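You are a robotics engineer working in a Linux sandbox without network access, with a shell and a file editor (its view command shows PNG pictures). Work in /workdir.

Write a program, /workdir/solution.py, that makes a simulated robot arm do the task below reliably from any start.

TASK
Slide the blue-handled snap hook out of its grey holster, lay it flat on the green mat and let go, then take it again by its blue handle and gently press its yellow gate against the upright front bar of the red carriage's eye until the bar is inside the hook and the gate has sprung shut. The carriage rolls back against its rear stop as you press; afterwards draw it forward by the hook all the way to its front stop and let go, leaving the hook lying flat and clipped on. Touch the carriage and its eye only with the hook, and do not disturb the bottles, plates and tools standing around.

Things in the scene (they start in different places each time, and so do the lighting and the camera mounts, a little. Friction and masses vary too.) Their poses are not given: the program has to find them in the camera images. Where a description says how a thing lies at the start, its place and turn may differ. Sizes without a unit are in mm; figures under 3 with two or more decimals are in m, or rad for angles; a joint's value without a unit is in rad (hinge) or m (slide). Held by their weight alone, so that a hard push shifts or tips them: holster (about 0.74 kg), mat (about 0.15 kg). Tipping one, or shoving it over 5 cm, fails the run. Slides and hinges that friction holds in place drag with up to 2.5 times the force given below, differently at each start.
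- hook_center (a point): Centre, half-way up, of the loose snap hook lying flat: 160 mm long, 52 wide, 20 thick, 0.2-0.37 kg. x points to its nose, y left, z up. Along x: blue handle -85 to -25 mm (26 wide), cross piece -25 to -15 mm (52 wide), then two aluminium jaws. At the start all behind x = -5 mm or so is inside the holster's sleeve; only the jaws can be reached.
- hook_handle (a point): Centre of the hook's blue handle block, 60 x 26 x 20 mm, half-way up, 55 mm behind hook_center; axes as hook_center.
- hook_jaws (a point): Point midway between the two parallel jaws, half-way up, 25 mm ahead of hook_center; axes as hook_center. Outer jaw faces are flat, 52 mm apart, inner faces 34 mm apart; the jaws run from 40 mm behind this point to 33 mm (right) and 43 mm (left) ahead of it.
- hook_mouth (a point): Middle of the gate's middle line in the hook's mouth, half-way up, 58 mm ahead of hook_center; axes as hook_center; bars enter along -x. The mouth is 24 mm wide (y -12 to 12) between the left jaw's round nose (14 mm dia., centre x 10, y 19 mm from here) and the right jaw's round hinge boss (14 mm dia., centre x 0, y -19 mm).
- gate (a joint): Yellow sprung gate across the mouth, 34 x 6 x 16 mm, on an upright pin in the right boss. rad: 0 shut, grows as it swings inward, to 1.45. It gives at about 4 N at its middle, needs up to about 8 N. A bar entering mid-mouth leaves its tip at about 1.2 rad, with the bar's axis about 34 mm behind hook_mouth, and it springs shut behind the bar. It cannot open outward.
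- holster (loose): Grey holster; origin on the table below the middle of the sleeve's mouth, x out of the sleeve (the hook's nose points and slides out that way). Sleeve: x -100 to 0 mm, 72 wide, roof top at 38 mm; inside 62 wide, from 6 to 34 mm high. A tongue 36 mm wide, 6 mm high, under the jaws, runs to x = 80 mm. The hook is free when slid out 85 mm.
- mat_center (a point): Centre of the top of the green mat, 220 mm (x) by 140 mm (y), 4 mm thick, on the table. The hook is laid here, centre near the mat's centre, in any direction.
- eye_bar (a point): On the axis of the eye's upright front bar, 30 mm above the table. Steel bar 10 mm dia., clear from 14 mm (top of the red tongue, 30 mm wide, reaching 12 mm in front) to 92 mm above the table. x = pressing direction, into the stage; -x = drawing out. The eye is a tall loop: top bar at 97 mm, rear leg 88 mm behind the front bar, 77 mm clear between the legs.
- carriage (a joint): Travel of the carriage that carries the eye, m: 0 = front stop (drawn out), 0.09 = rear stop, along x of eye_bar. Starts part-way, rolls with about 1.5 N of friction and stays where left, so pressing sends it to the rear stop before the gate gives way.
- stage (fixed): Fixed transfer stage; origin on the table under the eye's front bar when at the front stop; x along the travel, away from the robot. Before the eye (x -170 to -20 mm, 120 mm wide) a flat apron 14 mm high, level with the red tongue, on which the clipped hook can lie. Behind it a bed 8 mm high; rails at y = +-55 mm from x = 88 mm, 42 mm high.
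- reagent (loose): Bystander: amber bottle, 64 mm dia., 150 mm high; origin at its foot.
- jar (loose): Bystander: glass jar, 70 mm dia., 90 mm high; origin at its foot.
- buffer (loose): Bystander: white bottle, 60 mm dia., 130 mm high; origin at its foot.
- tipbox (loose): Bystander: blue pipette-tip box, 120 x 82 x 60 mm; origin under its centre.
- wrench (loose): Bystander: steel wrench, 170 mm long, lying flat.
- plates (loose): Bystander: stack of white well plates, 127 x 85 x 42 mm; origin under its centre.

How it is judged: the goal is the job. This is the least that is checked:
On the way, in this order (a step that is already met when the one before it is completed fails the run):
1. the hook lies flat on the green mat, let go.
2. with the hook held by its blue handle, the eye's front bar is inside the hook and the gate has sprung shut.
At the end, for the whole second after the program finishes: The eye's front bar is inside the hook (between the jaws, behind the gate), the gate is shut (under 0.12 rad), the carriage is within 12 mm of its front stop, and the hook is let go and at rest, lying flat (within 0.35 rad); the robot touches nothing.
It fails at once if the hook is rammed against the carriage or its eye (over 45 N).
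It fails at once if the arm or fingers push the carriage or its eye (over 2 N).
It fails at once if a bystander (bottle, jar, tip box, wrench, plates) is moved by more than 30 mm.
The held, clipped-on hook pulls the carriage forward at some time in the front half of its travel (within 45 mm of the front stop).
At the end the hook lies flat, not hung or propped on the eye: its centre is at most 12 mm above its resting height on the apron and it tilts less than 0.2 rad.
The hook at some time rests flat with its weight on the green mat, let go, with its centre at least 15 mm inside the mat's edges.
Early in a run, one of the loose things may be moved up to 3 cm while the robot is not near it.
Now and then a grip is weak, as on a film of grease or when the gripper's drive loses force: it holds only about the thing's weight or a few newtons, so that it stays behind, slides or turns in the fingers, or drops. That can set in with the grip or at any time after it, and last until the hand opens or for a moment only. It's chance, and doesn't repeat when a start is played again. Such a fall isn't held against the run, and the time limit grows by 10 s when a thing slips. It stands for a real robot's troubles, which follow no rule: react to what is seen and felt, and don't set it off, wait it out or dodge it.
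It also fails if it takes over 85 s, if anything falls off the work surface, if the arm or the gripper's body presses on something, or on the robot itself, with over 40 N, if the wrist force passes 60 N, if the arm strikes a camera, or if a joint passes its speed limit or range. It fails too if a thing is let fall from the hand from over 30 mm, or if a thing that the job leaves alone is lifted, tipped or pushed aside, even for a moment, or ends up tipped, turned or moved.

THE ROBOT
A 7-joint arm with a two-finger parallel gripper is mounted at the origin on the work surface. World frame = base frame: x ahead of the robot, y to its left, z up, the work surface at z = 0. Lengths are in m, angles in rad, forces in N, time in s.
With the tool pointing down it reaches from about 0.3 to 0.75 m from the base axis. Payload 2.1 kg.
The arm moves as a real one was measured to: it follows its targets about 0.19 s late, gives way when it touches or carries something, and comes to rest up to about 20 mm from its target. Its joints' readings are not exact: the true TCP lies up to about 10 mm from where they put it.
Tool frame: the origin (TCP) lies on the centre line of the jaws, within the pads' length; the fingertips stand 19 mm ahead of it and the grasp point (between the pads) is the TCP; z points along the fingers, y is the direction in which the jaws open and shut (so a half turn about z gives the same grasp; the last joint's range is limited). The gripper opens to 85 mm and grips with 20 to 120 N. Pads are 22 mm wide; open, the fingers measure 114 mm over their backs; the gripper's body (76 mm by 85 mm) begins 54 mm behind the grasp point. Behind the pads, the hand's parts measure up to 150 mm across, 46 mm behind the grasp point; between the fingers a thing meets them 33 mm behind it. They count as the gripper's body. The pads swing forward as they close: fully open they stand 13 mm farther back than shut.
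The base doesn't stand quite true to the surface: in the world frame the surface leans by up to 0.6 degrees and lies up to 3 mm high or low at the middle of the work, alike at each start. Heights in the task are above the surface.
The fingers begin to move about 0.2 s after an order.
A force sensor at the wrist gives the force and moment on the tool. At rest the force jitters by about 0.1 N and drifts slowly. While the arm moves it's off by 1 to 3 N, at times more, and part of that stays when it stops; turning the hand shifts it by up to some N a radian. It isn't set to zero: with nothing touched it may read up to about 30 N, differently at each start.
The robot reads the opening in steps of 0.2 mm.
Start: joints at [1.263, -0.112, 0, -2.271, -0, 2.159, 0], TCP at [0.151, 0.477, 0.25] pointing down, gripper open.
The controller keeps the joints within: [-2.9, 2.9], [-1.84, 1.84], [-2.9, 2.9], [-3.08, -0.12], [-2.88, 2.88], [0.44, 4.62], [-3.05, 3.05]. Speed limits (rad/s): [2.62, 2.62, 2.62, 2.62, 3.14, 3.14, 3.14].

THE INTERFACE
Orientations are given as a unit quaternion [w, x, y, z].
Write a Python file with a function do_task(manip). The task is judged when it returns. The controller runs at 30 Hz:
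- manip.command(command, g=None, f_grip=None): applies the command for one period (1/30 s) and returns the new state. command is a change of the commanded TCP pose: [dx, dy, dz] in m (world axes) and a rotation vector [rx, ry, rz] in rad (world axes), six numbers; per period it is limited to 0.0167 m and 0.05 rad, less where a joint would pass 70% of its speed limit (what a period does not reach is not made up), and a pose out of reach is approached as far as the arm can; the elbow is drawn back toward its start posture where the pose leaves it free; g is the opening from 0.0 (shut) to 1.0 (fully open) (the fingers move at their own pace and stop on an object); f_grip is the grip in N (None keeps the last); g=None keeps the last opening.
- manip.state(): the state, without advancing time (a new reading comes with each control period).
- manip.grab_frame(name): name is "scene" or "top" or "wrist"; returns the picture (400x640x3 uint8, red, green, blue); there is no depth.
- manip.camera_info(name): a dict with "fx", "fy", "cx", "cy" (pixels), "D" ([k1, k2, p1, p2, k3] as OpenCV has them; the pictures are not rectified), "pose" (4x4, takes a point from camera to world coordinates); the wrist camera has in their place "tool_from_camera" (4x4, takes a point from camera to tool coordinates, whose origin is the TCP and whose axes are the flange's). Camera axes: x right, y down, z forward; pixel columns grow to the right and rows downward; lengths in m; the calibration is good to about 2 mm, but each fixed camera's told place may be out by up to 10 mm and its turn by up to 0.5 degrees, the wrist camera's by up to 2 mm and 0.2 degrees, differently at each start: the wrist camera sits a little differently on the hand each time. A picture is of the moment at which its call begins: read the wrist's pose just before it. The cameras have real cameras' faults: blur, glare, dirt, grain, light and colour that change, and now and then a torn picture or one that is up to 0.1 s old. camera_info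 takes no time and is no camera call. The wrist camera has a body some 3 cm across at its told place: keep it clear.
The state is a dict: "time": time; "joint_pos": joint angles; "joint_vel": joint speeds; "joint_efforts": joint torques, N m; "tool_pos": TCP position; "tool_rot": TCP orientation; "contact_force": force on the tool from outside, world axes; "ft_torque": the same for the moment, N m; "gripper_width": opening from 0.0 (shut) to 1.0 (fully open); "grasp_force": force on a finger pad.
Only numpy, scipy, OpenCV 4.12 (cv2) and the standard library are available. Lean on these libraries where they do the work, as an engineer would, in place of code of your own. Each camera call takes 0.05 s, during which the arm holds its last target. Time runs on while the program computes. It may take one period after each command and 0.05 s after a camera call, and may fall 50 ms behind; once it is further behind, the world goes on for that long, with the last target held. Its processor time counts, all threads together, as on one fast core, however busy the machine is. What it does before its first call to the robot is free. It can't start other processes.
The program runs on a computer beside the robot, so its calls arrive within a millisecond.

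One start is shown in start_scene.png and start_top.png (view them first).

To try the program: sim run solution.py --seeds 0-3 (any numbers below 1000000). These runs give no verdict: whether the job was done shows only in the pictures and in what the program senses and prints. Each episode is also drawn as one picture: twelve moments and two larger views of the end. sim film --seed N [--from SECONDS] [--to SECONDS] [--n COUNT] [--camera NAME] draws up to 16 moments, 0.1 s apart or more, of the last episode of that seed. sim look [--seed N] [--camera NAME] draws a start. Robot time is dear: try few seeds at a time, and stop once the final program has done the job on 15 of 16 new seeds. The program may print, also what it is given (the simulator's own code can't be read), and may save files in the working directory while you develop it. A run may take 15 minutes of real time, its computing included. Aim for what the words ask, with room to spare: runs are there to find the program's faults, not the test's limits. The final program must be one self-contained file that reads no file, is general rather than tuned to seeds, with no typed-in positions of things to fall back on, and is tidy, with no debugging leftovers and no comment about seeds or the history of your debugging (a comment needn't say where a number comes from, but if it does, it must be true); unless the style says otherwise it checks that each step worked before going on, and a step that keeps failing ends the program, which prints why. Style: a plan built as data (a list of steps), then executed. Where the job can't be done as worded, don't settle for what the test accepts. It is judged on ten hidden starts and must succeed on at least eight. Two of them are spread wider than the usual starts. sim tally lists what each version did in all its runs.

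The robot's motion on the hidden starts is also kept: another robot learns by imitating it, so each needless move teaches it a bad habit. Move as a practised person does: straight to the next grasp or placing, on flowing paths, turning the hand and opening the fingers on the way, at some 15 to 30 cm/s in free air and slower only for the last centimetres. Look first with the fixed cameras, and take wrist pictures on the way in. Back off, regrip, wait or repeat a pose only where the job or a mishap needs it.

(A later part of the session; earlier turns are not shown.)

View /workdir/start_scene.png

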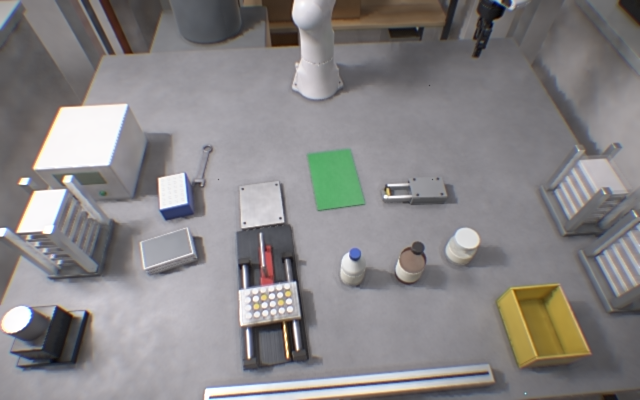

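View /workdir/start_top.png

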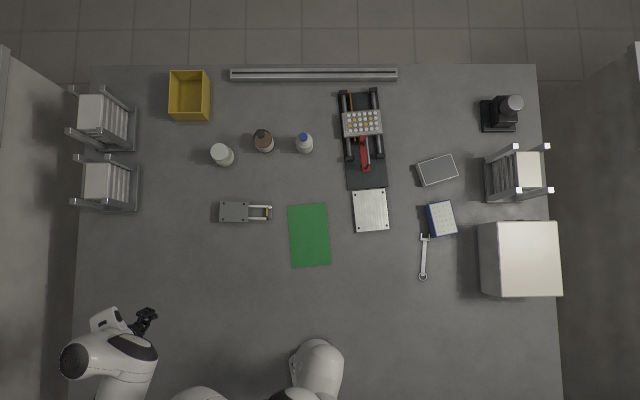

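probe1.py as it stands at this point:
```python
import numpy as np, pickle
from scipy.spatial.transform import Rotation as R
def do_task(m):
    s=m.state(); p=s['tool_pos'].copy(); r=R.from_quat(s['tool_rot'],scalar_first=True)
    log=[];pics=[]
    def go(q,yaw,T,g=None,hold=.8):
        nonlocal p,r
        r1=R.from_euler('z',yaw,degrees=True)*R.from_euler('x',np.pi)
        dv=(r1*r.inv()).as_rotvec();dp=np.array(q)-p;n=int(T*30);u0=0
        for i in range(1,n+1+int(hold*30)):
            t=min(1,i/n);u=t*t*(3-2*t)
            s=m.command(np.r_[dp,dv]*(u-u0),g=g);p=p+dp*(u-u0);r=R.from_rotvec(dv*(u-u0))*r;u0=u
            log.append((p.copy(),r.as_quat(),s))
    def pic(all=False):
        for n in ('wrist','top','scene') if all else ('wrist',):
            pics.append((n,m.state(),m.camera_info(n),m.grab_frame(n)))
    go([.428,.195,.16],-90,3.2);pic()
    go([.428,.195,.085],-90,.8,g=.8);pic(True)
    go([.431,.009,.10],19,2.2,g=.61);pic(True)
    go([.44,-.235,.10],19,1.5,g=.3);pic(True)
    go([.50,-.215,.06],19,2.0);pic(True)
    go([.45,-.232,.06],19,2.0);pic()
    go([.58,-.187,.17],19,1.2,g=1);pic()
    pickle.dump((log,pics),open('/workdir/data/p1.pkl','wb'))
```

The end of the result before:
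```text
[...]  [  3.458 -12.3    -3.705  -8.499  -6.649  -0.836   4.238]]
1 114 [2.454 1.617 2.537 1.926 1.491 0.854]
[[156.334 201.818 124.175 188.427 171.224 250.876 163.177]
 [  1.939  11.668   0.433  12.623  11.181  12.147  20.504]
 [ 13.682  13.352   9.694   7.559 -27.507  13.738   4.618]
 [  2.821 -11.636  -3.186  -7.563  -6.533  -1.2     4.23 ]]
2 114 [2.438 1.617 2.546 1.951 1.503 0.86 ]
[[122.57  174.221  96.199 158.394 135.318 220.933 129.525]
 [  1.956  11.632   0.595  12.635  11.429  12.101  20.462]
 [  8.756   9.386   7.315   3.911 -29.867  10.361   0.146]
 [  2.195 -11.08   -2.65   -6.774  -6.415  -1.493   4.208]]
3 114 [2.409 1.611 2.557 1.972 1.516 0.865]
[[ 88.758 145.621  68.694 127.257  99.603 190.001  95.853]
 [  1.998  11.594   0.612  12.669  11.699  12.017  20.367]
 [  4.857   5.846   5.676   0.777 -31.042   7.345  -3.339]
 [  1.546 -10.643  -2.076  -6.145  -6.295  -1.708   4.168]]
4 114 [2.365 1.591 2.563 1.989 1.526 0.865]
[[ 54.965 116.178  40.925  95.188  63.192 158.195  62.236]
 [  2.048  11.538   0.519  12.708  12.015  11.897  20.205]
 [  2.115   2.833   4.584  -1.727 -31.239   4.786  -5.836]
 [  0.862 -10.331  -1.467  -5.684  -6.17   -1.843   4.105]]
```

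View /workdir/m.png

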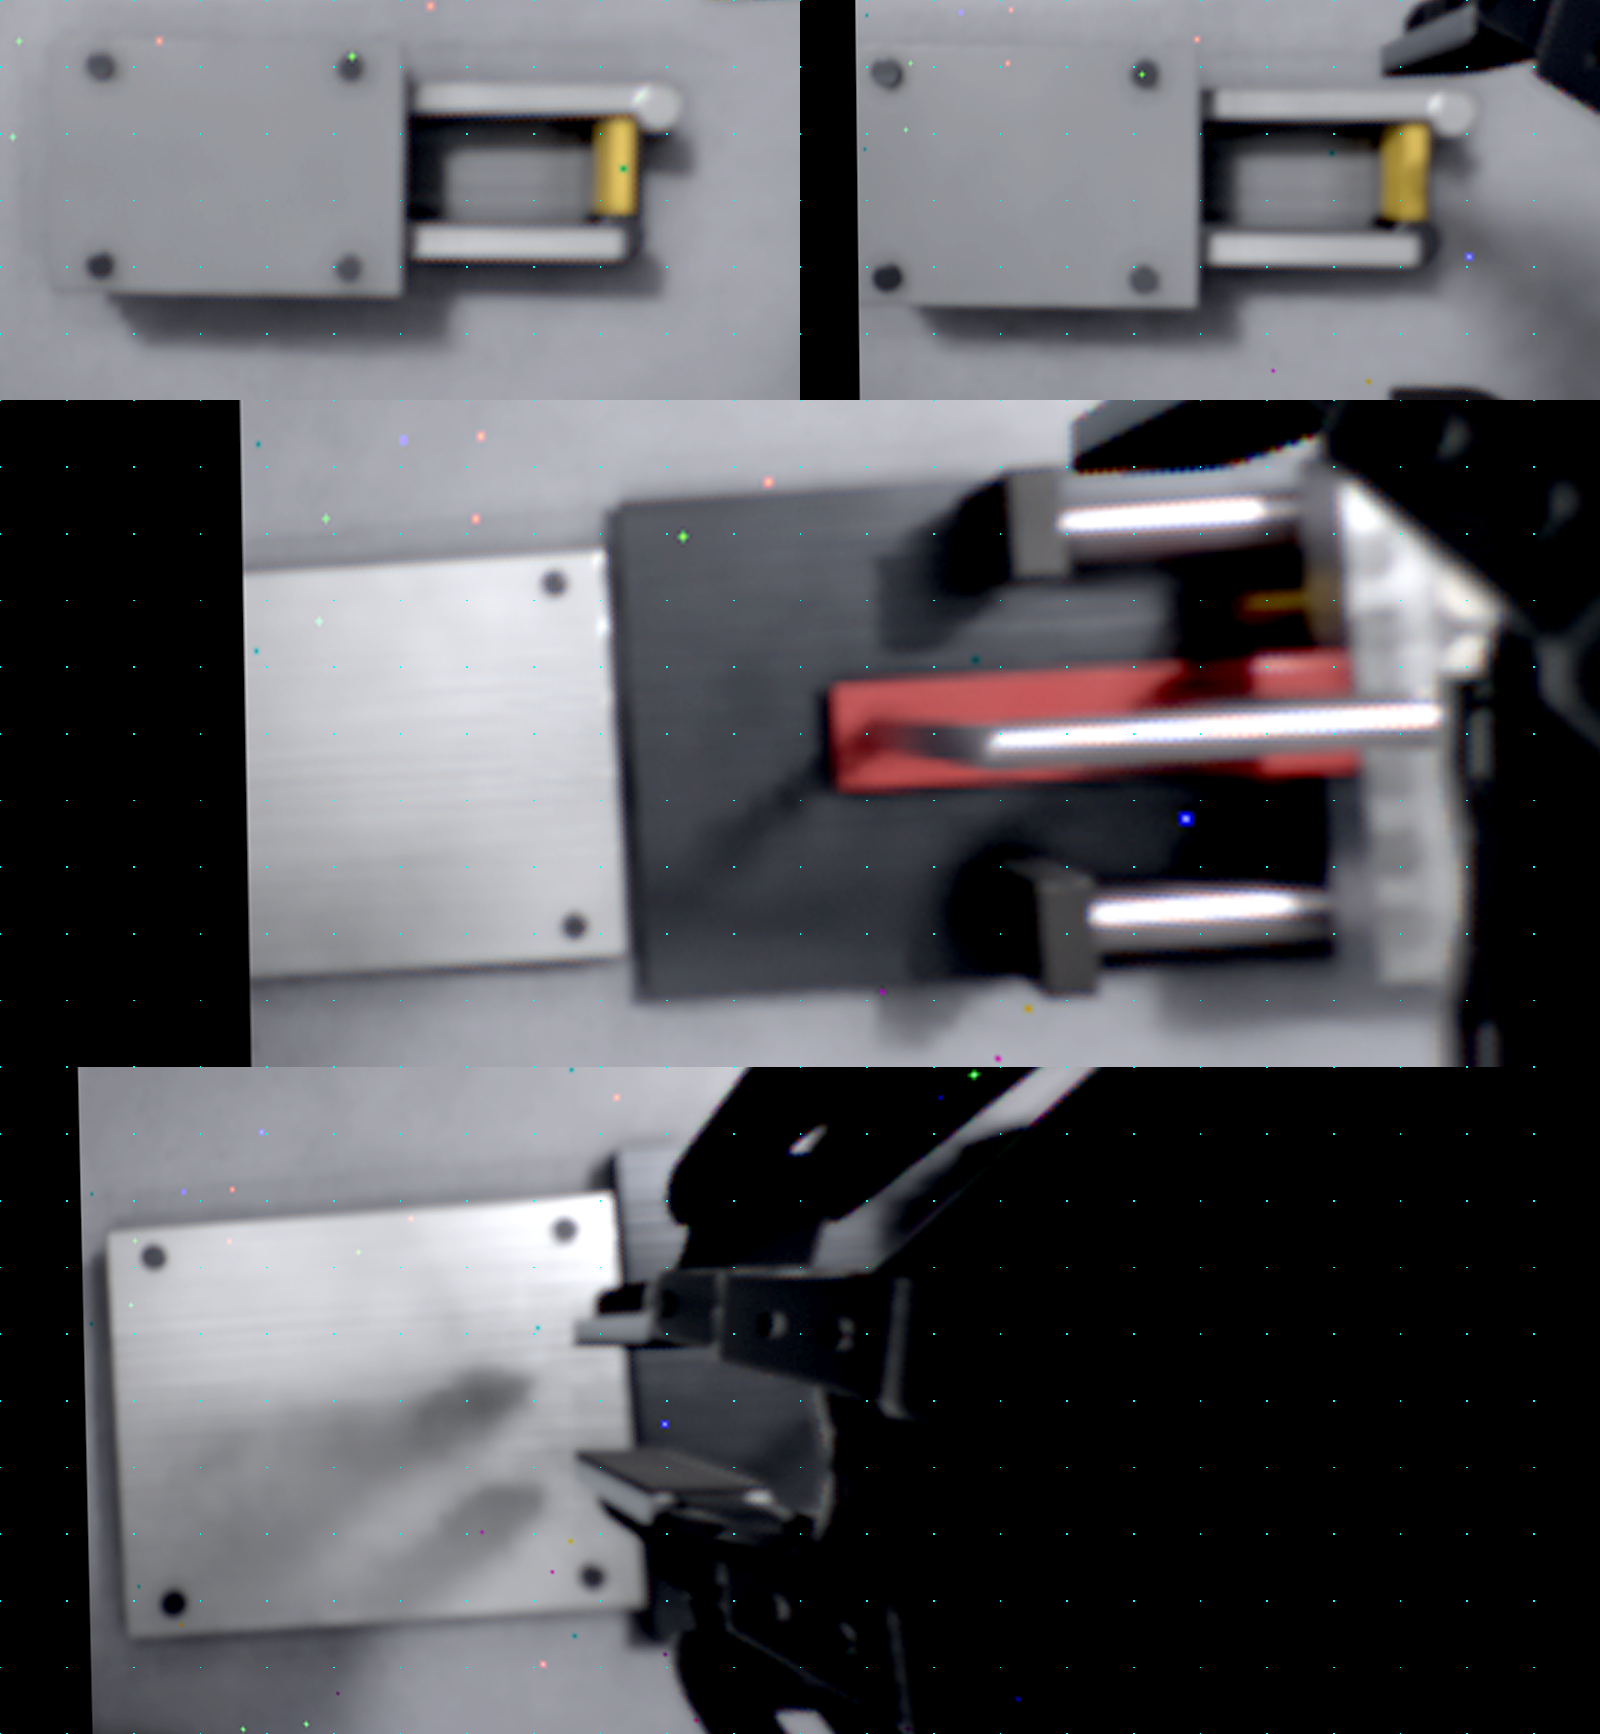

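```bash
cd /workdir; cat > vis.py <<'E'
"""Take the snap hook from its holster, regrip it on the mat, clip it to the carriage and draw that forward.

Poses are arrays [x, y, z, yaw] in m and rad. The hand always points down, with its x axis toward
the hook's nose, so that the wrist camera looks at the work from behind the fingers.
"""
from collections import namedtuple

import cv2
import numpy as np
from scipy.spatial.distance import cdist
from scipy.spatial.transform import Rotation

cv2.setNumThreads(1)


class StepFailed(Exception):
    """A step did not have the effect that it should have."""


# ---------------------------------------------------------------- poses

def pose(x=0.0, y=0.0, z=0.0, yaw=0.0):
    return np.array([x, y, z, yaw], float)


def wrap(angle):
    return (angle + np.pi) % (2 * np.pi) - np.pi


def compose(a, b):
    """Pose b, given in frame a, in a's parent frame. Either may be a stack of poses."""
    c, s = np.cos(a[..., 3]), np.sin(a[..., 3])
    return np.stack([a[..., 0] + c * b[..., 0] - s * b[..., 1], a[..., 1] + s * b[..., 0] + c * b[..., 1],
                     a[..., 2] + b[..., 2], a[..., 3] + b[..., 3]], -1)


def relative(frame, p):
    """Pose p as seen from frame."""
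    d = p - frame
    return np.append(compose(pose(yaw=-frame[3]), d)[:3], wrap(d[3]))


def grid(x=0.0, y=0.0, z=0.0, yaw=0.0):
    return np.stack(np.meshgrid(x, y, z, yaw, indexing="ij"), -1).reshape(-1, 4)


def span(half, step):
    n = round(half / step)
    return np.arange(-n, n + 1) * step


# ---------------------------------------------------------------- edge models
# A model has one row per edge point: x, y, z, direction of the outward normal, the height of the
# side face below it if that has the top's colour, the picture channel, and the sign of the contrast.

CHANNELS = ("light", "red", "green", "blue", "yellow")
LOOKS = {"dark": (0, -1), "any": (0, 0), **{name: (i, 1) for i, name in enumerate(CHANNELS)}}


def edge_points(x, y, z, normal, look, side=0):
    return np.column_stack(np.broadcast_arrays(x / 1e3, y / 1e3, z / 1e3, normal, side / 1e3, *LOOKS[look]))


def sides(x0, x1, y0, y1, z, look, n, side=0):
    """The two edges of a strip that runs along x (mm)."""
    x = np.linspace(x0, x1, n)
    return np.vstack([edge_points(x, y0, z, -np.pi / 2, look, side), edge_points(x, y1, z, np.pi / 2, look, side)])


def end(x, facing, y0, y1, z, look, n, side=0):
    """An edge across x (mm) that faces ahead (1) or back (-1)."""
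    return edge_points(x, np.linspace(y0, y1, n), z, np.arccos(facing), look, side)


def disc(x, y, z, radius, look, n, arc=(0, 2 * np.pi)):
    a = np.linspace(*arc, n, endpoint=False)
    return edge_points(x + radius * np.cos(a), y + radius * np.sin(a), z, a, look)


def shifted(model, by):
    return np.hstack([compose(by, model[:, :4]), model[:, 4:]])


HOOK_IN_HOLSTER = pose(0.005, 0, 0.016)
JAWS = np.vstack([sides(2, 52, 17, 26, 10, "light", 8), sides(2, 48, -26, -17, 10, "light", 8),
                  disc(68, 19, 10, 7, "light", 5, (-0.8, 1.9)),
                  end(61, 1, -9, 9, 8, "yellow", 6, 16), end(55, -1, -9, 9, 8, "yellow", 6, 16)])
HANDLE = np.vstack([sides(-81, -29, -13, 13, 10, "blue", 9, 20),
                    end(-85, -1, -9, 9, 10, "blue", 5, 20), end(-25, 1, -9, 9, 10, "blue", 5)])
HOOK = np.vstack([JAWS, HANDLE])
HOLSTER = np.vstack([sides(-94, -6, -36, 36, 38, "any", 8), end(0, 1, -30, 30, 38, "any", 7),
                     end(-100, -1, -30, 30, 38, "any", 7),
                     *[disc(x, y, 38, 4, "dark", 8) for x in (-85, -15) for y in (-28, 28)]])
FULL_HOLSTER = np.vstack([HOLSTER, shifted(JAWS, HOOK_IN_HOLSTER)])
MAT = np.vstack([sides(-100, 100, -70, 70, 0, "green", 16),
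                 end(110, 1, -60, 60, 0, "green", 10), end(-110, -1, -60, 60, 0, "green", 10)])
APRON = np.vstack([sides(-164, -26, -60, 60, 14, "any", 14), end(-170, -1, -54, 54, 14, "any", 10),
                   end(-20, 1, -56, -32, 14, "light", 6), end(-20, 1, 32, 56, 14, "light", 6),
                   *[disc(x, y, 14, 3.6, "dark", 8) for x in (-157, -33) for y in (-51, 51)]])
STAGE = np.vstack([APRON, sides(-14, 80, -75, 75, 8, "dark", 10, 8), sides(82, 100, -15, 15, 14, "red", 6)])
BOTTLES = [(0.035, disc(0, 0, 90, 35, "light", 24)),
           (0.032, np.vstack([disc(0, 0, 150, 15, "dark", 12), disc(0, 0, 108, 32, "red", 12)])),
           (0.030, disc(0, 0, 126, 14, "blue", 12))]


# ---------------------------------------------------------------- pictures

class View:
    """One picture with its camera's pose, split into channels in which edge models are matched."""

    def __init__(self, image, info, world_from_camera):
        self.info = info
        self.rotation, self.centre = world_from_camera[:3, :3], world_from_camera[:3, 3].copy()
        rgb = cv2.GaussianBlur(image.astype(np.float32), (0, 0), 0.7)
        sample = rgb[::8, ::8].reshape(-1, 3) + 1
        grey = sample[(sample.min(1) > 25) & (sample.min(1) > 0.65 * sample.max(1))]
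        tint = np.median(grey / grey.mean(1, keepdims=True), 0) if len(grey) > 100 else np.ones(3)
        r, g, b = (plane / float(t) for plane, t in zip(cv2.split(rgb), tint))
        gain = 2 / (np.maximum(np.maximum(r, g), b) + 25)
        self.planes = np.stack([np.log(r + g + b + 45), (r - np.maximum(g, b)) * gain, (g - np.maximum(r, b)) * gain,
                                (b - np.maximum(r, g)) * gain, (np.minimum(r, g) - b) * gain])
        np.maximum(self.planes, 0, out=self.planes)

    def project(self, points):
        """Pixels of world points (cv2.projectPoints is too slow for the searches: it also builds Jacobians)."""
        p = (points[..., :3] - self.centre.astype(points.dtype)) @ self.rotation.astype(points.dtype)
        depth = np.maximum(p[..., 2], 0.02)
        x, y = p[..., 0] / depth, p[..., 1] / depth
        k1, k2, p1, p2, k3 = map(float, self.info["D"])
        if k1 or k2:
            r2 = x * x + y * y
            k = 1 + r2 * (k1 + r2 * (k2 + r2 * k3)) + 2 * (p1 * y + p2 * x)
            x, y = x * k + p2 * r2, y * k + p1 * r2
        return np.stack([x * self.info["fx"] + self.info["cx"], y * self.info["fy"] + self.info["cy"]], -1)

    def on_plane(self, pixels, z):
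        """World points at height z that are seen at the pixels."""
        i = self.info
        matrix = np.array([[i["fx"], 0, i["cx"]], [0, i["fy"], i["cy"]], [0, 0, 1]])
        xy = cv2.undistortPoints(np.array(pixels, float).reshape(-1, 1, 2), matrix, np.asarray(i["D"]))[:, 0]
        rays = np.column_stack([xy, np.ones(len(xy))]) @ self.rotation.T
        return self.centre + rays * ((z - self.centre[2]) / rays[:, 2:])

    def pixel_size(self, at):
        return max((at[:3] - self.centre) @ self.rotation[:, 2], 0.05) / self.info["fx"]

    def hide(self, points):
        """Leave out the part of the picture that a convex body with these corners covers."""
        mask = np.zeros(self.planes.shape[1:], np.uint8)
        for corners in points:
            cv2.fillConvexPoly(mask, cv2.convexHull(self.project(corners).astype(np.int32)), 1)
        np.copyto(self.planes, np.nan, where=mask.view(bool))

    def sample(self, points, channel):
        """Channel values at a 2-d array of world points; NaN where they cannot be seen."""
        _, height, width = self.planes.shape
        uv = self.project(points).astype(np.float32)
        uv[..., 0][(uv[..., 1] < 0) | (uv[..., 1] > height - 1)] = -9
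        uv[..., 1] += height * channel
        return cv2.remap(self.planes.reshape(-1, width), uv, None, cv2.INTER_LINEAR, borderValue=np.nan)

    def blobs(self, colour, z, least, most, level=0.25):
        """Poses at height z of the patches of a colour whose area (m^2) is within bounds."""
        mask = (self.planes[CHANNELS.index(colour)] > level).astype(np.uint8)
        _, _, stats, centres = cv2.connectedComponentsWithStats(mask)
        if len(centres) < 2:
            return []
        return [pose(*p) for p, area in zip(self.on_plane(centres[1:], z), stats[1:, cv2.CC_STAT_AREA])
                if least < area * self.pixel_size(p) ** 2 < most and p[0] > 0 and 0.2 < np.hypot(*p[:2]) < 1.0]

    def outline(self, model, poses):
        """The model's edge points and outward normals in the world, for one pose or a stack of them."""
        placed = compose(poses[..., None, :].astype(np.float32), model[:, :4].astype(np.float32))
        points, angle = placed[..., :3], placed[..., 3]
        nx, ny = np.cos(angle), np.sin(angle)
        side_seen = (self.centre[0] - points[..., 0]) * nx + (self.centre[1] - points[..., 1]) * ny > 0
        points[..., 2] -= side_seen * model[:, 4]
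        return points, np.stack([nx, ny, np.zeros_like(nx)], -1)

    def scores(self, model, poses, reach=0.003):
        """How well (up to 1) the contrast across the model's edges agrees with the picture, for each pose."""
        result = []
        for chunk in np.array_split(poses, 1 + len(poses) // 400):
            points, normals = self.outline(model, chunk)
            step = self.sample(points - reach * normals, model[:, 5]) - self.sample(points + reach * normals, model[:, 5])
            step = np.where(model[:, 6] == 0, 0.7 * np.abs(step), step * model[:, 6])
            result.append(np.nansum(step / (np.abs(step) + 0.12), 1) / len(model))
        return np.concatenate(result)

    def refine(self, model, guess, free_height=False):
        """Fit the model to the nearest edges. Returns its pose and the share of its points that lie on an edge."""
        fit, pixel = guess.copy(), self.pixel_size(guess)
        stiffness = np.diag([0.05, 0.05, 0.05 if free_height else 100, 0.002])
        for reach in (max(0.005, 2.5 * pixel), 2.5 * pixel, 2 * pixel):
            points, normals = self.outline(model, fit)
            along = span(reach + pixel, pixel / 2)
            profile = self.sample(points[:, None] + along[:, None] * normals[:, None], model[:, 5:6])
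            slope = profile[:, :-2] - profile[:, 2:]
            slope = np.where(model[:, 6:] == 0, np.abs(slope), slope * model[:, 6:])
            slope[np.isnan(slope).any(1)] = 0
            best = slope[:, 1:-1].argmax(1)
            before, peak, after = (slope[np.arange(len(best)), best + k] for k in range(3))
            found = (peak > 0.015) & (peak >= before) & (peak >= after)
            offset = found * (along[best + 2] + pixel / 4 * (after - before) / np.maximum(2 * peak - before - after, 1e-6))
            arm, ray = points - fit[:3], points - self.centre
            jacobian = np.column_stack([normals[:, :2], (normals * ray).sum(1) / -ray[:, 2], np.cross(arm, normals)[:, 2]])
            change = np.zeros(4)
            for scale in (reach, pixel, 0.6 * pixel, 0.6 * pixel):
                miss = offset - jacobian @ change
                weight = np.sqrt(found * np.clip(peak / 0.08, 0, 1) / (1 + (miss / scale) ** 2))
                change = np.linalg.lstsq(np.vstack([jacobian * weight[:, None], stiffness]),
                                         np.r_[offset * weight, stiffness @ (guess - fit)], rcond=None)[0]
            fit += change
        return fit, np.mean(found & (np.abs(miss) < pixel))

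    def search(self, model, seeds, offsets, free_height=False):
        """The best fit among the offsets from each seed, and its score."""
        best = None, 0.0
        for seed in seeds:
            poses = compose(seed, offsets)
            fit, _ = self.refine(model, poses[self.scores(model, poses, 0.0045).argmax()], free_height)
            score = self.scores(model, fit[None])[0]
            if score > best[1]:
                best = fit, score
        return best


def turned_about(point, yaws, slack):
    """Offsets that put a model's point within slack of a seed, at each of the yaws."""
    shifts = span(slack, 0.004)
    return compose(grid(shifts, shifts, 0, yaws), -point)


def find_mat(view):
    seeds = view.blobs("green", 0.004, 0.012, 0.05, 0.2)
    return view.search(MAT, seeds, turned_about(pose(), span(np.pi / 2, 0.05), 0.008))


def find_holster(view):
    gate = compose(HOOK_IN_HOLSTER, pose(0.058, 0, 0.004))
    seeds = view.blobs("yellow", gate[2], 3e-5, 9e-4, 0.18)
    return view.search(FULL_HOLSTER, seeds, turned_about(gate, span(np.pi, 0.05), 0.004))


def find_stage(view):
    seeds = view.blobs("red", 0.014, 4e-4, 6e-3, 0.3)
    slides = grid(np.arange(-0.17, -0.02, 0.006), span(0.006, 0.006), -0.014)
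    return view.search(STAGE, seeds, compose(grid(yaw=span(1.3, 0.04))[:, None], slides).reshape(-1, 4))
E
cat > t1.py <<'E'
from vis import *
import pickle,time,u
I=[]
for s in range(26):
    d=pickle.load(open(f'data/s{s}.pkl','rb'));o=[]
    t=time.process_time()
    for c in ('top','scene'):
        v=View(d[c][1][0],d[c][0],d[c][0]['pose'])
        o.append([f(v) for f in (find_mat,find_holster,find_stage)])
    print(s,f'{time.process_time()-t:.2f}',*[f"| {a[1]:.2f} {b[1]:.2f} {np.round((a[0]-b[0])[[0,1,3]]*[1e3,1e3,57]) if a[1]*b[1] else None}" for a,b in zip(*o)], o[0][1][0],o[0][2][0])
log,pics=pickle.load(open('data/p1.pkl','rb'))
d=pickle.load(open(f'data/s3.pkl','rb'));c='top';v=View(d[c][1][0],d[c][0],d[c][0]['pose']);G=[f(v)[0] for f in (find_mat,find_holster,find_stage)];print(G)
for n,s,i,im in pics:
    if n!='wrist':continue
    t=time.process_time();v=View(cv2.medianBlur(im,3),i,u.campose(i,s));print('view',time.process_time()-t)
    for nm,M,g in zip(('mat','hol','apr'),(MAT,FULL_HOLSTER,APRON),G):
        t=time.process_time();f,sc=v.search(M,[g],grid(span(.02,.005),span(.02,.005),0,span(.05,.05)),True)
        if sc>.15:
            print(nm,f*1e3,round(sc,2),v.refine(M,f,True)[1],round(time.process_time()-t,3))
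            if nm=='hol':
                h=v.refine(HOLSTER,f,True);j=v.refine(JAWS,compose(h[0],HOOK_IN_HOLSTER));print('   ',h[0]*1e3,h[1],relative(h[0],j[0])*1e3,j[1])
E
OPENBLAS_NUM_THREADS=1 python3 t1.py
```

```text
0 0.44 | 0.64 0.68 [19. -1.  0.] | 0.54 0.53 [22. -4.  0.] | 0.67 0.63 [19. -0.  0.] [ 0.483  0.345 -0.    -1.389] [ 0.56  -0.085 -0.    -0.405]
1 0.35 | 0.72 0.59 [-18.  18.  -0.] | 0.58 0.49 [-17.  18.  -0.] | 0.61 0.55 [-17.  17.   0.] [ 0.398  0.44   0.    -1.752] [ 0.516 -0.087 -0.     0.581]
2 0.41 | 0.74 0.71 [ 8. -6. -0.] | 0.65 0.52 [10. -5. -2.] | 0.65 0.58 [  9. -10.  -0.] [ 0.464  0.309  0.    -1.576] [ 0.566 -0.2    0.    -0.329]
3 0.50 | 0.75 0.73 [-6. -6. -0.] | 0.60 0.54 [-6. -5. -2.] | 0.69 0.53 [-4. -8.  1.] [ 0.431  0.231  0.    -1.602] [ 0.525 -0.204 -0.     0.378]
4 0.30 | 0.73 0.68 [10.  4. -0.] | 0.62 0.52 [ 8.  0. -0.] | 0.68 0.35 [ 6. 10.  1.] [ 0.637  0.247  0.    -1.867] [ 0.606 -0.182 -0.     0.494]
5 0.55 | 0.74 0.72 [ 1.  8. -1.] | 0.58 0.56 [ 4.  4. -1.] | 0.65 0.62 [-0.  8. -0.] [ 0.466  0.45   0.    -1.666] [ 0.597 -0.128 -0.     0.057]
6 0.47 | 0.73 0.56 [-7. -3. -0.] | 0.57 0.51 [-6. -4. -1.] | 0.68 0.51 [-7. -3.  0.] [ 0.448  0.321  0.    -1.936] [ 0.603 -0.241 -0.     0.063]
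7 0.41 | 0.73 0.68 [10. -9.  1.] | 0.62 0.54 [  8. -13.  -0.] | 0.71 0.60 [13. -8.  0.] [ 0.444  0.399  0.    -1.394] [ 0.599 -0.155 -0.    -0.39 ]
8 0.51 | 0.74 0.73 [-14.  -1.  -0.] | 0.63 0.52 [-15.   2.  -1.] | 0.69 0.47 [-14.  -3.  -0.] [ 0.517  0.32  -0.    -1.829] [ 0.567 -0.177 -0.     0.066]
9 0.41 | 0.73 0.70 [15. -2. -0.] | 0.58 0.54 [16. -3. -1.] | 0.67 0.56 [14. -1.  0.] [ 0.559  0.286  0.    -1.946] [ 0.646 -0.164 -0.     0.341]
10 0.36 | 0.72 0.64 [-7. -7. -0.] | 0.60 0.48 [-6. -8. -2.] | 0.67 0.66 [-5. -6.  0.] [ 0.608  0.271  0.    -1.581] [ 0.642 -0.176 -0.    -0.426]
11 0.34 | 0.67 0.66 [-7.  7. -0.] | 0.50 0.56 [-7.  7. -0.] | 0.49 0.40 [-7.  6. -1.] [ 0.557  0.311 -0.    -1.528] [ 0.558 -0.227 -0.    -0.028]
12 0.33 | 0.73 0.65 [-11.  11.  -0.] | 0.67 0.56 [-10.  13.  -1.] | 0.67 0.52 [-11.   8.  -0.] [ 0.466  0.413 -0.    -1.889] [ 0.505 -0.182 -0.    -0.529]
13 0.40 | 0.67 0.72 [14.  7.  0.] | 0.60 0.53 [12. 10. -0.] | 0.64 0.58 [15.  5.  0.] [ 0.538  0.345  0.    -1.888] [ 0.607 -0.241 -0.    -0.371]
14 0.47 | 0.73 0.73 [-3.  2.  0.] | 0.65 0.49 [-307.  523. -252.] | 0.60 0.62 [-3.  1.  0.] [ 0.568  0.288 -0.    -1.416] [ 0.618 -0.229 -0.    -0.188]
15 0.27 | 0.70 0.68 [-5.  4.  0.] | 0.60 0.50 [-5.  4. -0.] | 0.65 0.61 [-3.  3.  0.] [ 0.501  0.366  0.    -1.607] [ 0.632 -0.122 -0.    -0.518]
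16 0.25 | 0.71 0.63 [-21. -14.  -0.] | 0.57 0.51 [-18. -13.  -1.] | 0.63 0.51 [-17. -17.  -0.] [ 0.518  0.269  0.    -1.832] [ 0.597 -0.179 -0.    -0.022]
17 0.31 | 0.74 0.71 [-19.   9.  -0.] | 0.65 0.50 [-17.   9.  -2.] | 0.66 0.59 [-19.   9.   0.] [ 0.462  0.272 -0.    -1.96 ] [ 0.527 -0.189 -0.    -0.198]
18 0.32 | 0.74 0.53 [-8.  1.  0.] | 0.58 0.55 [-8.  1. -0.] | 0.63 0.54 [-7.  0.  0.] [ 0.556  0.295  0.    -1.349] [ 0.605 -0.181 -0.    -0.122]
19 0.42 | 0.72 0.71 [19.  6.  0.] | 0.61 0.60 [19.  4. -0.] | 0.66 0.62 [20.  7.  0.] [ 0.582  0.294  0.    -1.674] [ 0.543 -0.194 -0.     0.066]
20 0.50 | 0.74 0.73 [-6. -5.  0.] | 0.60 0.42 [-416.  398.   70.] | 0.66 0.46 [-4. -5.  0.] [ 0.467  0.281  0.    -1.915] [ 0.617 -0.175 -0.     0.045]
21 0.26 | 0.71 0.64 [11. 11. -0.] | 0.61 0.46 [12. 11. -2.] | 0.64 0.47 [12. 10. -0.] [ 0.431  0.288 -0.    -1.944] [ 0.52  -0.091 -0.     0.001]
22 0.54 | 0.71 0.72 [ 6. -8. -0.] | 0.66 0.60 [ 5. -6. -1.] | 0.67 0.65 [  5. -11.  -1.] [ 0.487  0.428  0.    -1.676] [ 0.617 -0.192 -0.    -0.433]
23 0.39 | 0.71 0.69 [ 2. -7. -0.] | 0.64 0.52 [ 2. -7. -3.] | 0.65 0.53 [-0. -9. -0.] [ 0.436  0.32   0.    -1.923] [ 0.597 -0.066 -0.    -0.159]
24 0.37 | 0.73 0.73 [-12.  13.   0.] | 0.66 0.58 [-12.  13.  -0.] | 0.68 0.62 [-11.  11.  -0.] [ 0.516  0.322 -0.    -1.781] [ 0.535 -0.121 -0.    -0.038]
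25 0.36 | 0.69 0.68 [-10.   1.   1.] | 0.63 0.53 [-14.  -0.  -0.] | 0.63 0.48 [-6.  1.  1.] [ 0.503  0.261  0.    -1.727] [ 0.561 -0.293 -0.     0.209]
[array([ 0.433,  0.011,  0.004, -0.059]), array([ 0.431,  0.231,  0.   , -1.602]), array([ 0.525, -0.204, -0.   ,  0.378])]
view 0.003212031000000337
mat [443.457  15.024   5.01  -52.03 ] 0.29 0.36538461538461536 0.003
hol [  436.935   235.068     6.28  -1585.84 ] 0.72 0.6936936936936937 0.003
    [  437.645   235.545     5.241 -1575.61 ] 0.7258064516129032 [ 7.78  -1.233 16.     2.471] 0.8571428571428571
view 0.0030453609999998577
hol [  435.034   237.56      3.697 -1581.672] 0.71 0.6576576576576577 0.004
    [  435.663   237.759     3.98  -1571.642] 0.7580645161290323 [ 8.47  -1.359 16.     9.518] 0.7551020408163265
view 0.0031155009999999095
mat [ 455.086   -1.263    2.168 -136.946] 0.42 0.25 0.003
hol [  429.839   229.643     3.58  -1561.515] 0.76 0.5585585585585585 0.004
    [  431.841   232.697     1.606 -1544.633] 0.45161290322580644 [  6.605  -0.272  16.    -46.938] 0.6530612244897959
apr [ 537.103 -195.148    7.804  398.3  ] 0.4 0.3902439024390244 0.003
view 0.0030333910000006625
mat [451.032   5.402   0.911 -14.483] 0.61 0.6153846153846154 0.003
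apr [ 528.022 -200.796    3.62   403.451] 0.47 0.5853658536585366 0.003
view 0.0029875710000002442
mat [453.027   1.209   4.336 -27.895] 0.56 0.46153846153846156 0.003
apr [ 529.277 -201.937    3.899  400.271] 0.81 0.6707317073170732 0.003
view 0.002976611000001128
mat [451.618   1.969   4.219 -24.052] 0.53 0.4807692307692308 0.003
apr [ 528.318 -200.927    3.273  399.576] 0.53 0.4878048780487805 0.003
view 0.0030153710000000444
mat [455.246  -2.296   1.153 -31.217] 0.86 0.9230769230769231 0.003
hol [  428.864   221.576    -5.279 -1603.326] 0.28 0.25225225225225223 0.003
    [  428.864   221.576    -5.279 -1603.326] 0.0 [ 4.984  0.027 16.    -1.18 ] 0.5714285714285714
apr [ 530.7   -208.29     2.359  391.801] 0.47 0.45121951219512196 0.003
```

```bash
cd /workdir; cat > t2.py <<'E'
from vis import *
import pickle,time,u
I=[];AV={}
for s in range(26):
    d=pickle.load(open(f'data/s{s}.pkl','rb'));o=[]
    V=[View(d[c][1][0],d[c][0],d[c][0]['pose']) for c in ('top','scene')]
    M=[find_mat(v)[0] for v in V];mean=np.mean(M,0)
    for v,m in zip(V,M): v.centre[:2]+=(mean-m)[:2]
    h=find_holster(V[0])[0]
    t=time.process_time()
    G=grid(span(.3,.005),span(.4,.005))+pose(*((h+mean)/2)[:2])+pose(.1)
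    out=[]
    for k,(r,m) in enumerate(BOTTLES):
        sc=sum(v.scores(m,G,.005) for v in V)/2
        b=G[sc.argmax()];sec=sc[np.linalg.norm(G-b,axis=1)>.03].max()
        rel=relative(h,b);dist=np.hypot(rel[0]-np.clip(rel[0],.025,.125),rel[1])-r
        out.append(f'{b[:2]} {sc.max():.2f}/{sec:.2f} d={dist*1e3:.0f}')
        for c,v in zip(('top','scene'),V):
            i=dict(d[c][0]);i['pose']=i['pose'].copy();i['pose'][:3,3]=v.centre
            AV.setdefault((k,c),[]).append(u.ortho(i,None,d[c][1][0],[b[0],b[1],m[0,2]],0,(-.07,.07),(-.07,.07),.002,0))
    print(s,f'{time.process_time()-t:.2f}',*out,sep=' | ')
cv2.imwrite('m.png',np.vstack([np.hstack(a+[np.median(a,0).astype('u1')]) for a in AV.values()])[...,::-1])
E
OPENBLAS_NUM_THREADS=1 python3 t2.py
```

View /workdir/m.png

```text
0 | 0.15 | [0.725 0.041] 0.59/0.27 d=256 | [0.72  0.186] 0.48/0.37 d=194 | [0.71  0.341] 0.70/0.22 d=201
1 | 0.15 | [0.8   0.209] 0.36/0.31 d=392 | [0.7   0.179] 0.49/0.31 d=309 | [0.715 0.294] 0.79/0.27 d=298
2 | 0.16 | [0.718 0.302] 0.63/0.34 d=223 | [0.728 0.057] 0.60/0.43 d=266 | [0.753 0.157] 0.82/0.25 d=265
3 | 0.16 | [0.765 0.184] 0.60/0.33 d=297 | [0.705 0.269] 0.54/0.31 d=246 | [0.705 0.074] 0.81/0.17 d=247
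4 | 0.16 | [0.724 0.183] 0.54/0.33 d=71 | [0.759 0.273] 0.43/0.29 d=112 | [0.739 0.088] 0.80/0.24 d=118
5 | 0.16 | [0.734 0.066] 0.59/0.44 d=344 | [0.749 0.186] 0.44/0.33 d=293 | [0.764 0.286] 0.77/0.25 d=282
6 | 0.16 | [0.748 0.316] 0.64/0.39 d=270 | [0.738 0.066] 0.51/0.30 d=327 | [0.733 0.161] 0.81/0.28 d=290
7 | 0.16 | [0.734 0.306] 0.64/0.46 d=239 | [0.764 0.201] 0.43/0.27 d=281 | [0.719 0.076] 0.81/0.18 d=299
8 | 0.16 | [0.728 0.044] 0.63/0.37 d=248 | [0.738 0.169] 0.58/0.39 d=214 | [0.698 0.289] 0.82/0.19 d=151
9 | 0.15 | [0.771 0.047] 0.56/0.42 d=259 | [0.776 0.192] 0.42/0.34 d=213 | [0.731 0.347] 0.72/0.33 d=177
10 | 0.15 | [0.81 0.16] 0.66/0.29 d=164 | [0.73  0.075] 0.54/0.29 d=109 | [0.74 0.27] 0.76/0.28 d=100
11 | 0.16 | [0.768 0.027] 0.53/0.38 d=221 | [0.763 0.272] 0.51/0.32 d=170 | [0.748 0.177] 0.82/0.24 d=153
12 | 0.15 | [0.771 0.296] 0.59/0.35 d=284 | [0.731 0.011] 0.58/0.24 d=375 | [0.796 0.156] 0.82/0.25 d=357
13 | 0.16 | [0.774 0.313] 0.55/0.45 d=216 | [0.789 0.203] 0.48/0.27 d=256 | [0.744 0.103] 0.82/0.22 d=249
14 | 0.16 | [0.765 0.195] 0.59/0.37 d=143 | [0.685 0.25 ] 0.51/0.27 d=76 | [0.765 0.09 ] 0.83/0.25 d=160
15 | 0.15 | [0.712 0.064] 0.67/0.40 d=240 | [0.812 0.159] 0.53/0.31 d=290 | [0.752 0.319] 0.83/0.24 d=219
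16 | 0.15 | [0.724 0.071] 0.61/0.40 d=209 | [0.739 0.346] 0.48/0.31 d=205 | [0.734 0.171] 0.81/0.22 d=196
17 | 0.15 | [0.703 0.081] 0.53/0.36 d=249 | [0.748 0.191] 0.47/0.31 d=258 | [0.753 0.311] 0.61/0.20 d=268
18 | 0.16 | [0.759 0.257] 0.66/0.40 d=151 | [0.804 0.162] 0.51/0.31 d=185 | [0.734 0.062] 0.83/0.23 d=153
19 | 0.16 | [0.762 0.312] 0.70/0.41 d=162 | [0.742 0.182] 0.47/0.30 d=147 | [0.707 0.072] 0.82/0.21 d=145
20 | 0.16 | [0.715 0.307] 0.67/0.39 d=223 | [0.785 0.022] 0.55/0.33 d=353 | [0.76  0.117] 0.83/0.23 d=299
21 | 0.15 | [0.74  0.219] 0.55/0.34 d=291 | [0.71  0.324] 0.51/0.33 d=269 | [0.75  0.099] 0.76/0.21 d=339
22 | 0.16 | [0.78  0.148] 0.63/0.48 d=313 | [0.74  0.288] 0.43/0.28 d=238 | [0.735 0.003] 0.81/0.21 d=373
23 | 0.15 | [0.781 0.143] 0.62/0.39 d=353 | [0.736 0.313] 0.47/0.32 d=279 | [0.731 0.063] 0.84/0.22 d=339
24 | 0.15 | [0.752 0.276] 0.63/0.42 d=201 | [0.707 0.041] 0.57/0.34 d=229 | [0.797 0.176] 0.81/0.22 d=268
25 | 0.15 | [0.747 0.301] 0.59/0.40 d=217 | [0.732 0.171] 0.47/0.28 d=203 | [0.732 0.066] 0.81/0.22 d=224
```

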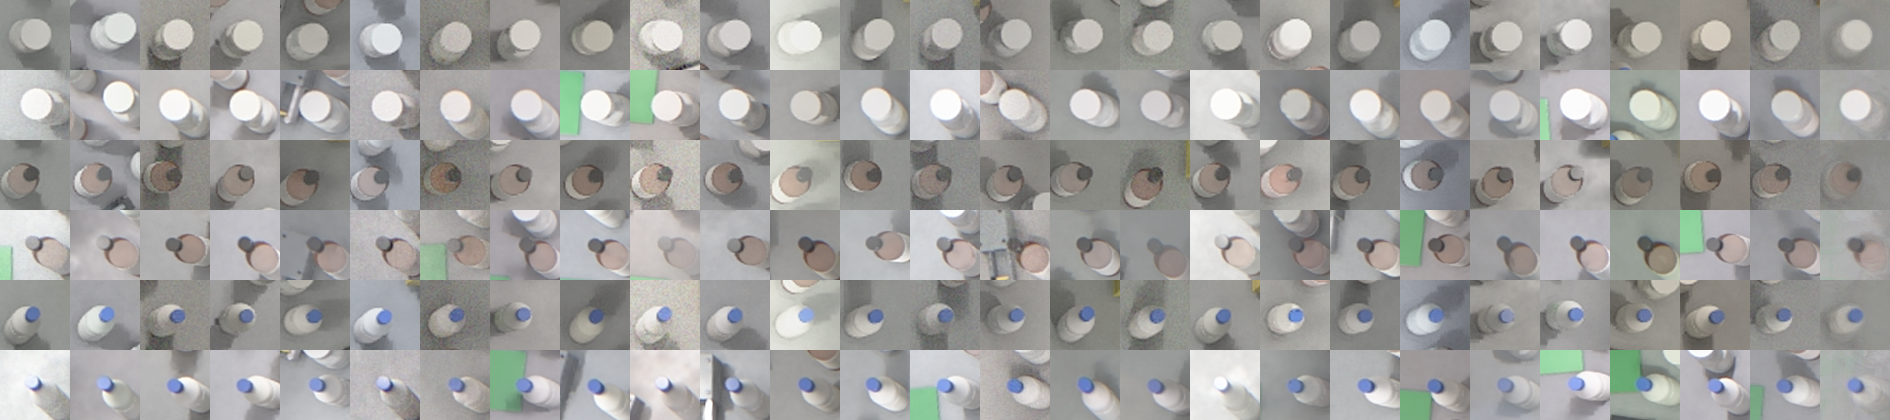

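```bash
cd /workdir; cat > t3.py <<'E'
from vis import *
import pickle,time,u
acc={}
for s in range(0,26,2):
    d=pickle.load(open(f'data/s{s}.pkl','rb'));o=[]
    V=[View(d[c][1][0],d[c][0],d[c][0]['pose']) for c in ('top','scene')]
    M=[find_mat(v)[0] for v in V];mean=np.mean(M,0)
    for v,m in zip(V,M): v.centre[:2]+=(mean-m)[:2]
    G=grid(span(.1,.005),span(.25,.005))+pose(.75,.2)
    B=[G[sum(v.scores(m,G,.005) for v in V).argmax()]+grid(span(.016,.002),span(.016,.002)) for r,m in BOTTLES]
    for k,look,zs,rs in ((0,'light',range(84,112,4),range(29,37,2)),(1,'dark',range(150,186,4),range(12,18,2)),(1,'red',range(100,156,4),range(26,34,2)),(2,'blue',range(126,162,4),range(12,18,2))):
        for z in zs:
            for r in rs:
                a=acc.setdefault((k,look),{});a[z,r]=a.get((z,r),0)+sum(v.scores(disc(0,0,z,r,look,16),B[k]) for v in V).max()/26
for k,a in acc.items(): print(k,sorted(((round(v,3),z) for z,v in a.items()))[-3:])
E
OPENBLAS_NUM_THREADS=1 python3 t3.py
```

```text
(0, 'light') [(np.float64(0.679), (88, 31)), (np.float64(0.692), (96, 31)), (np.float64(0.702), (92, 31))]
(1, 'dark') [(np.float64(0.574), (154, 16)), (np.float64(0.582), (150, 14)), (np.float64(0.623), (150, 16))]
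(1, 'red') [(np.float64(0.343), (104, 32)), (np.float64(0.358), (100, 30)), (np.float64(0.376), (100, 32))]
(2, 'blue') [(np.float64(0.74), (130, 16)), (np.float64(0.747), (130, 14)), (np.float64(0.75), (126, 14))]
```

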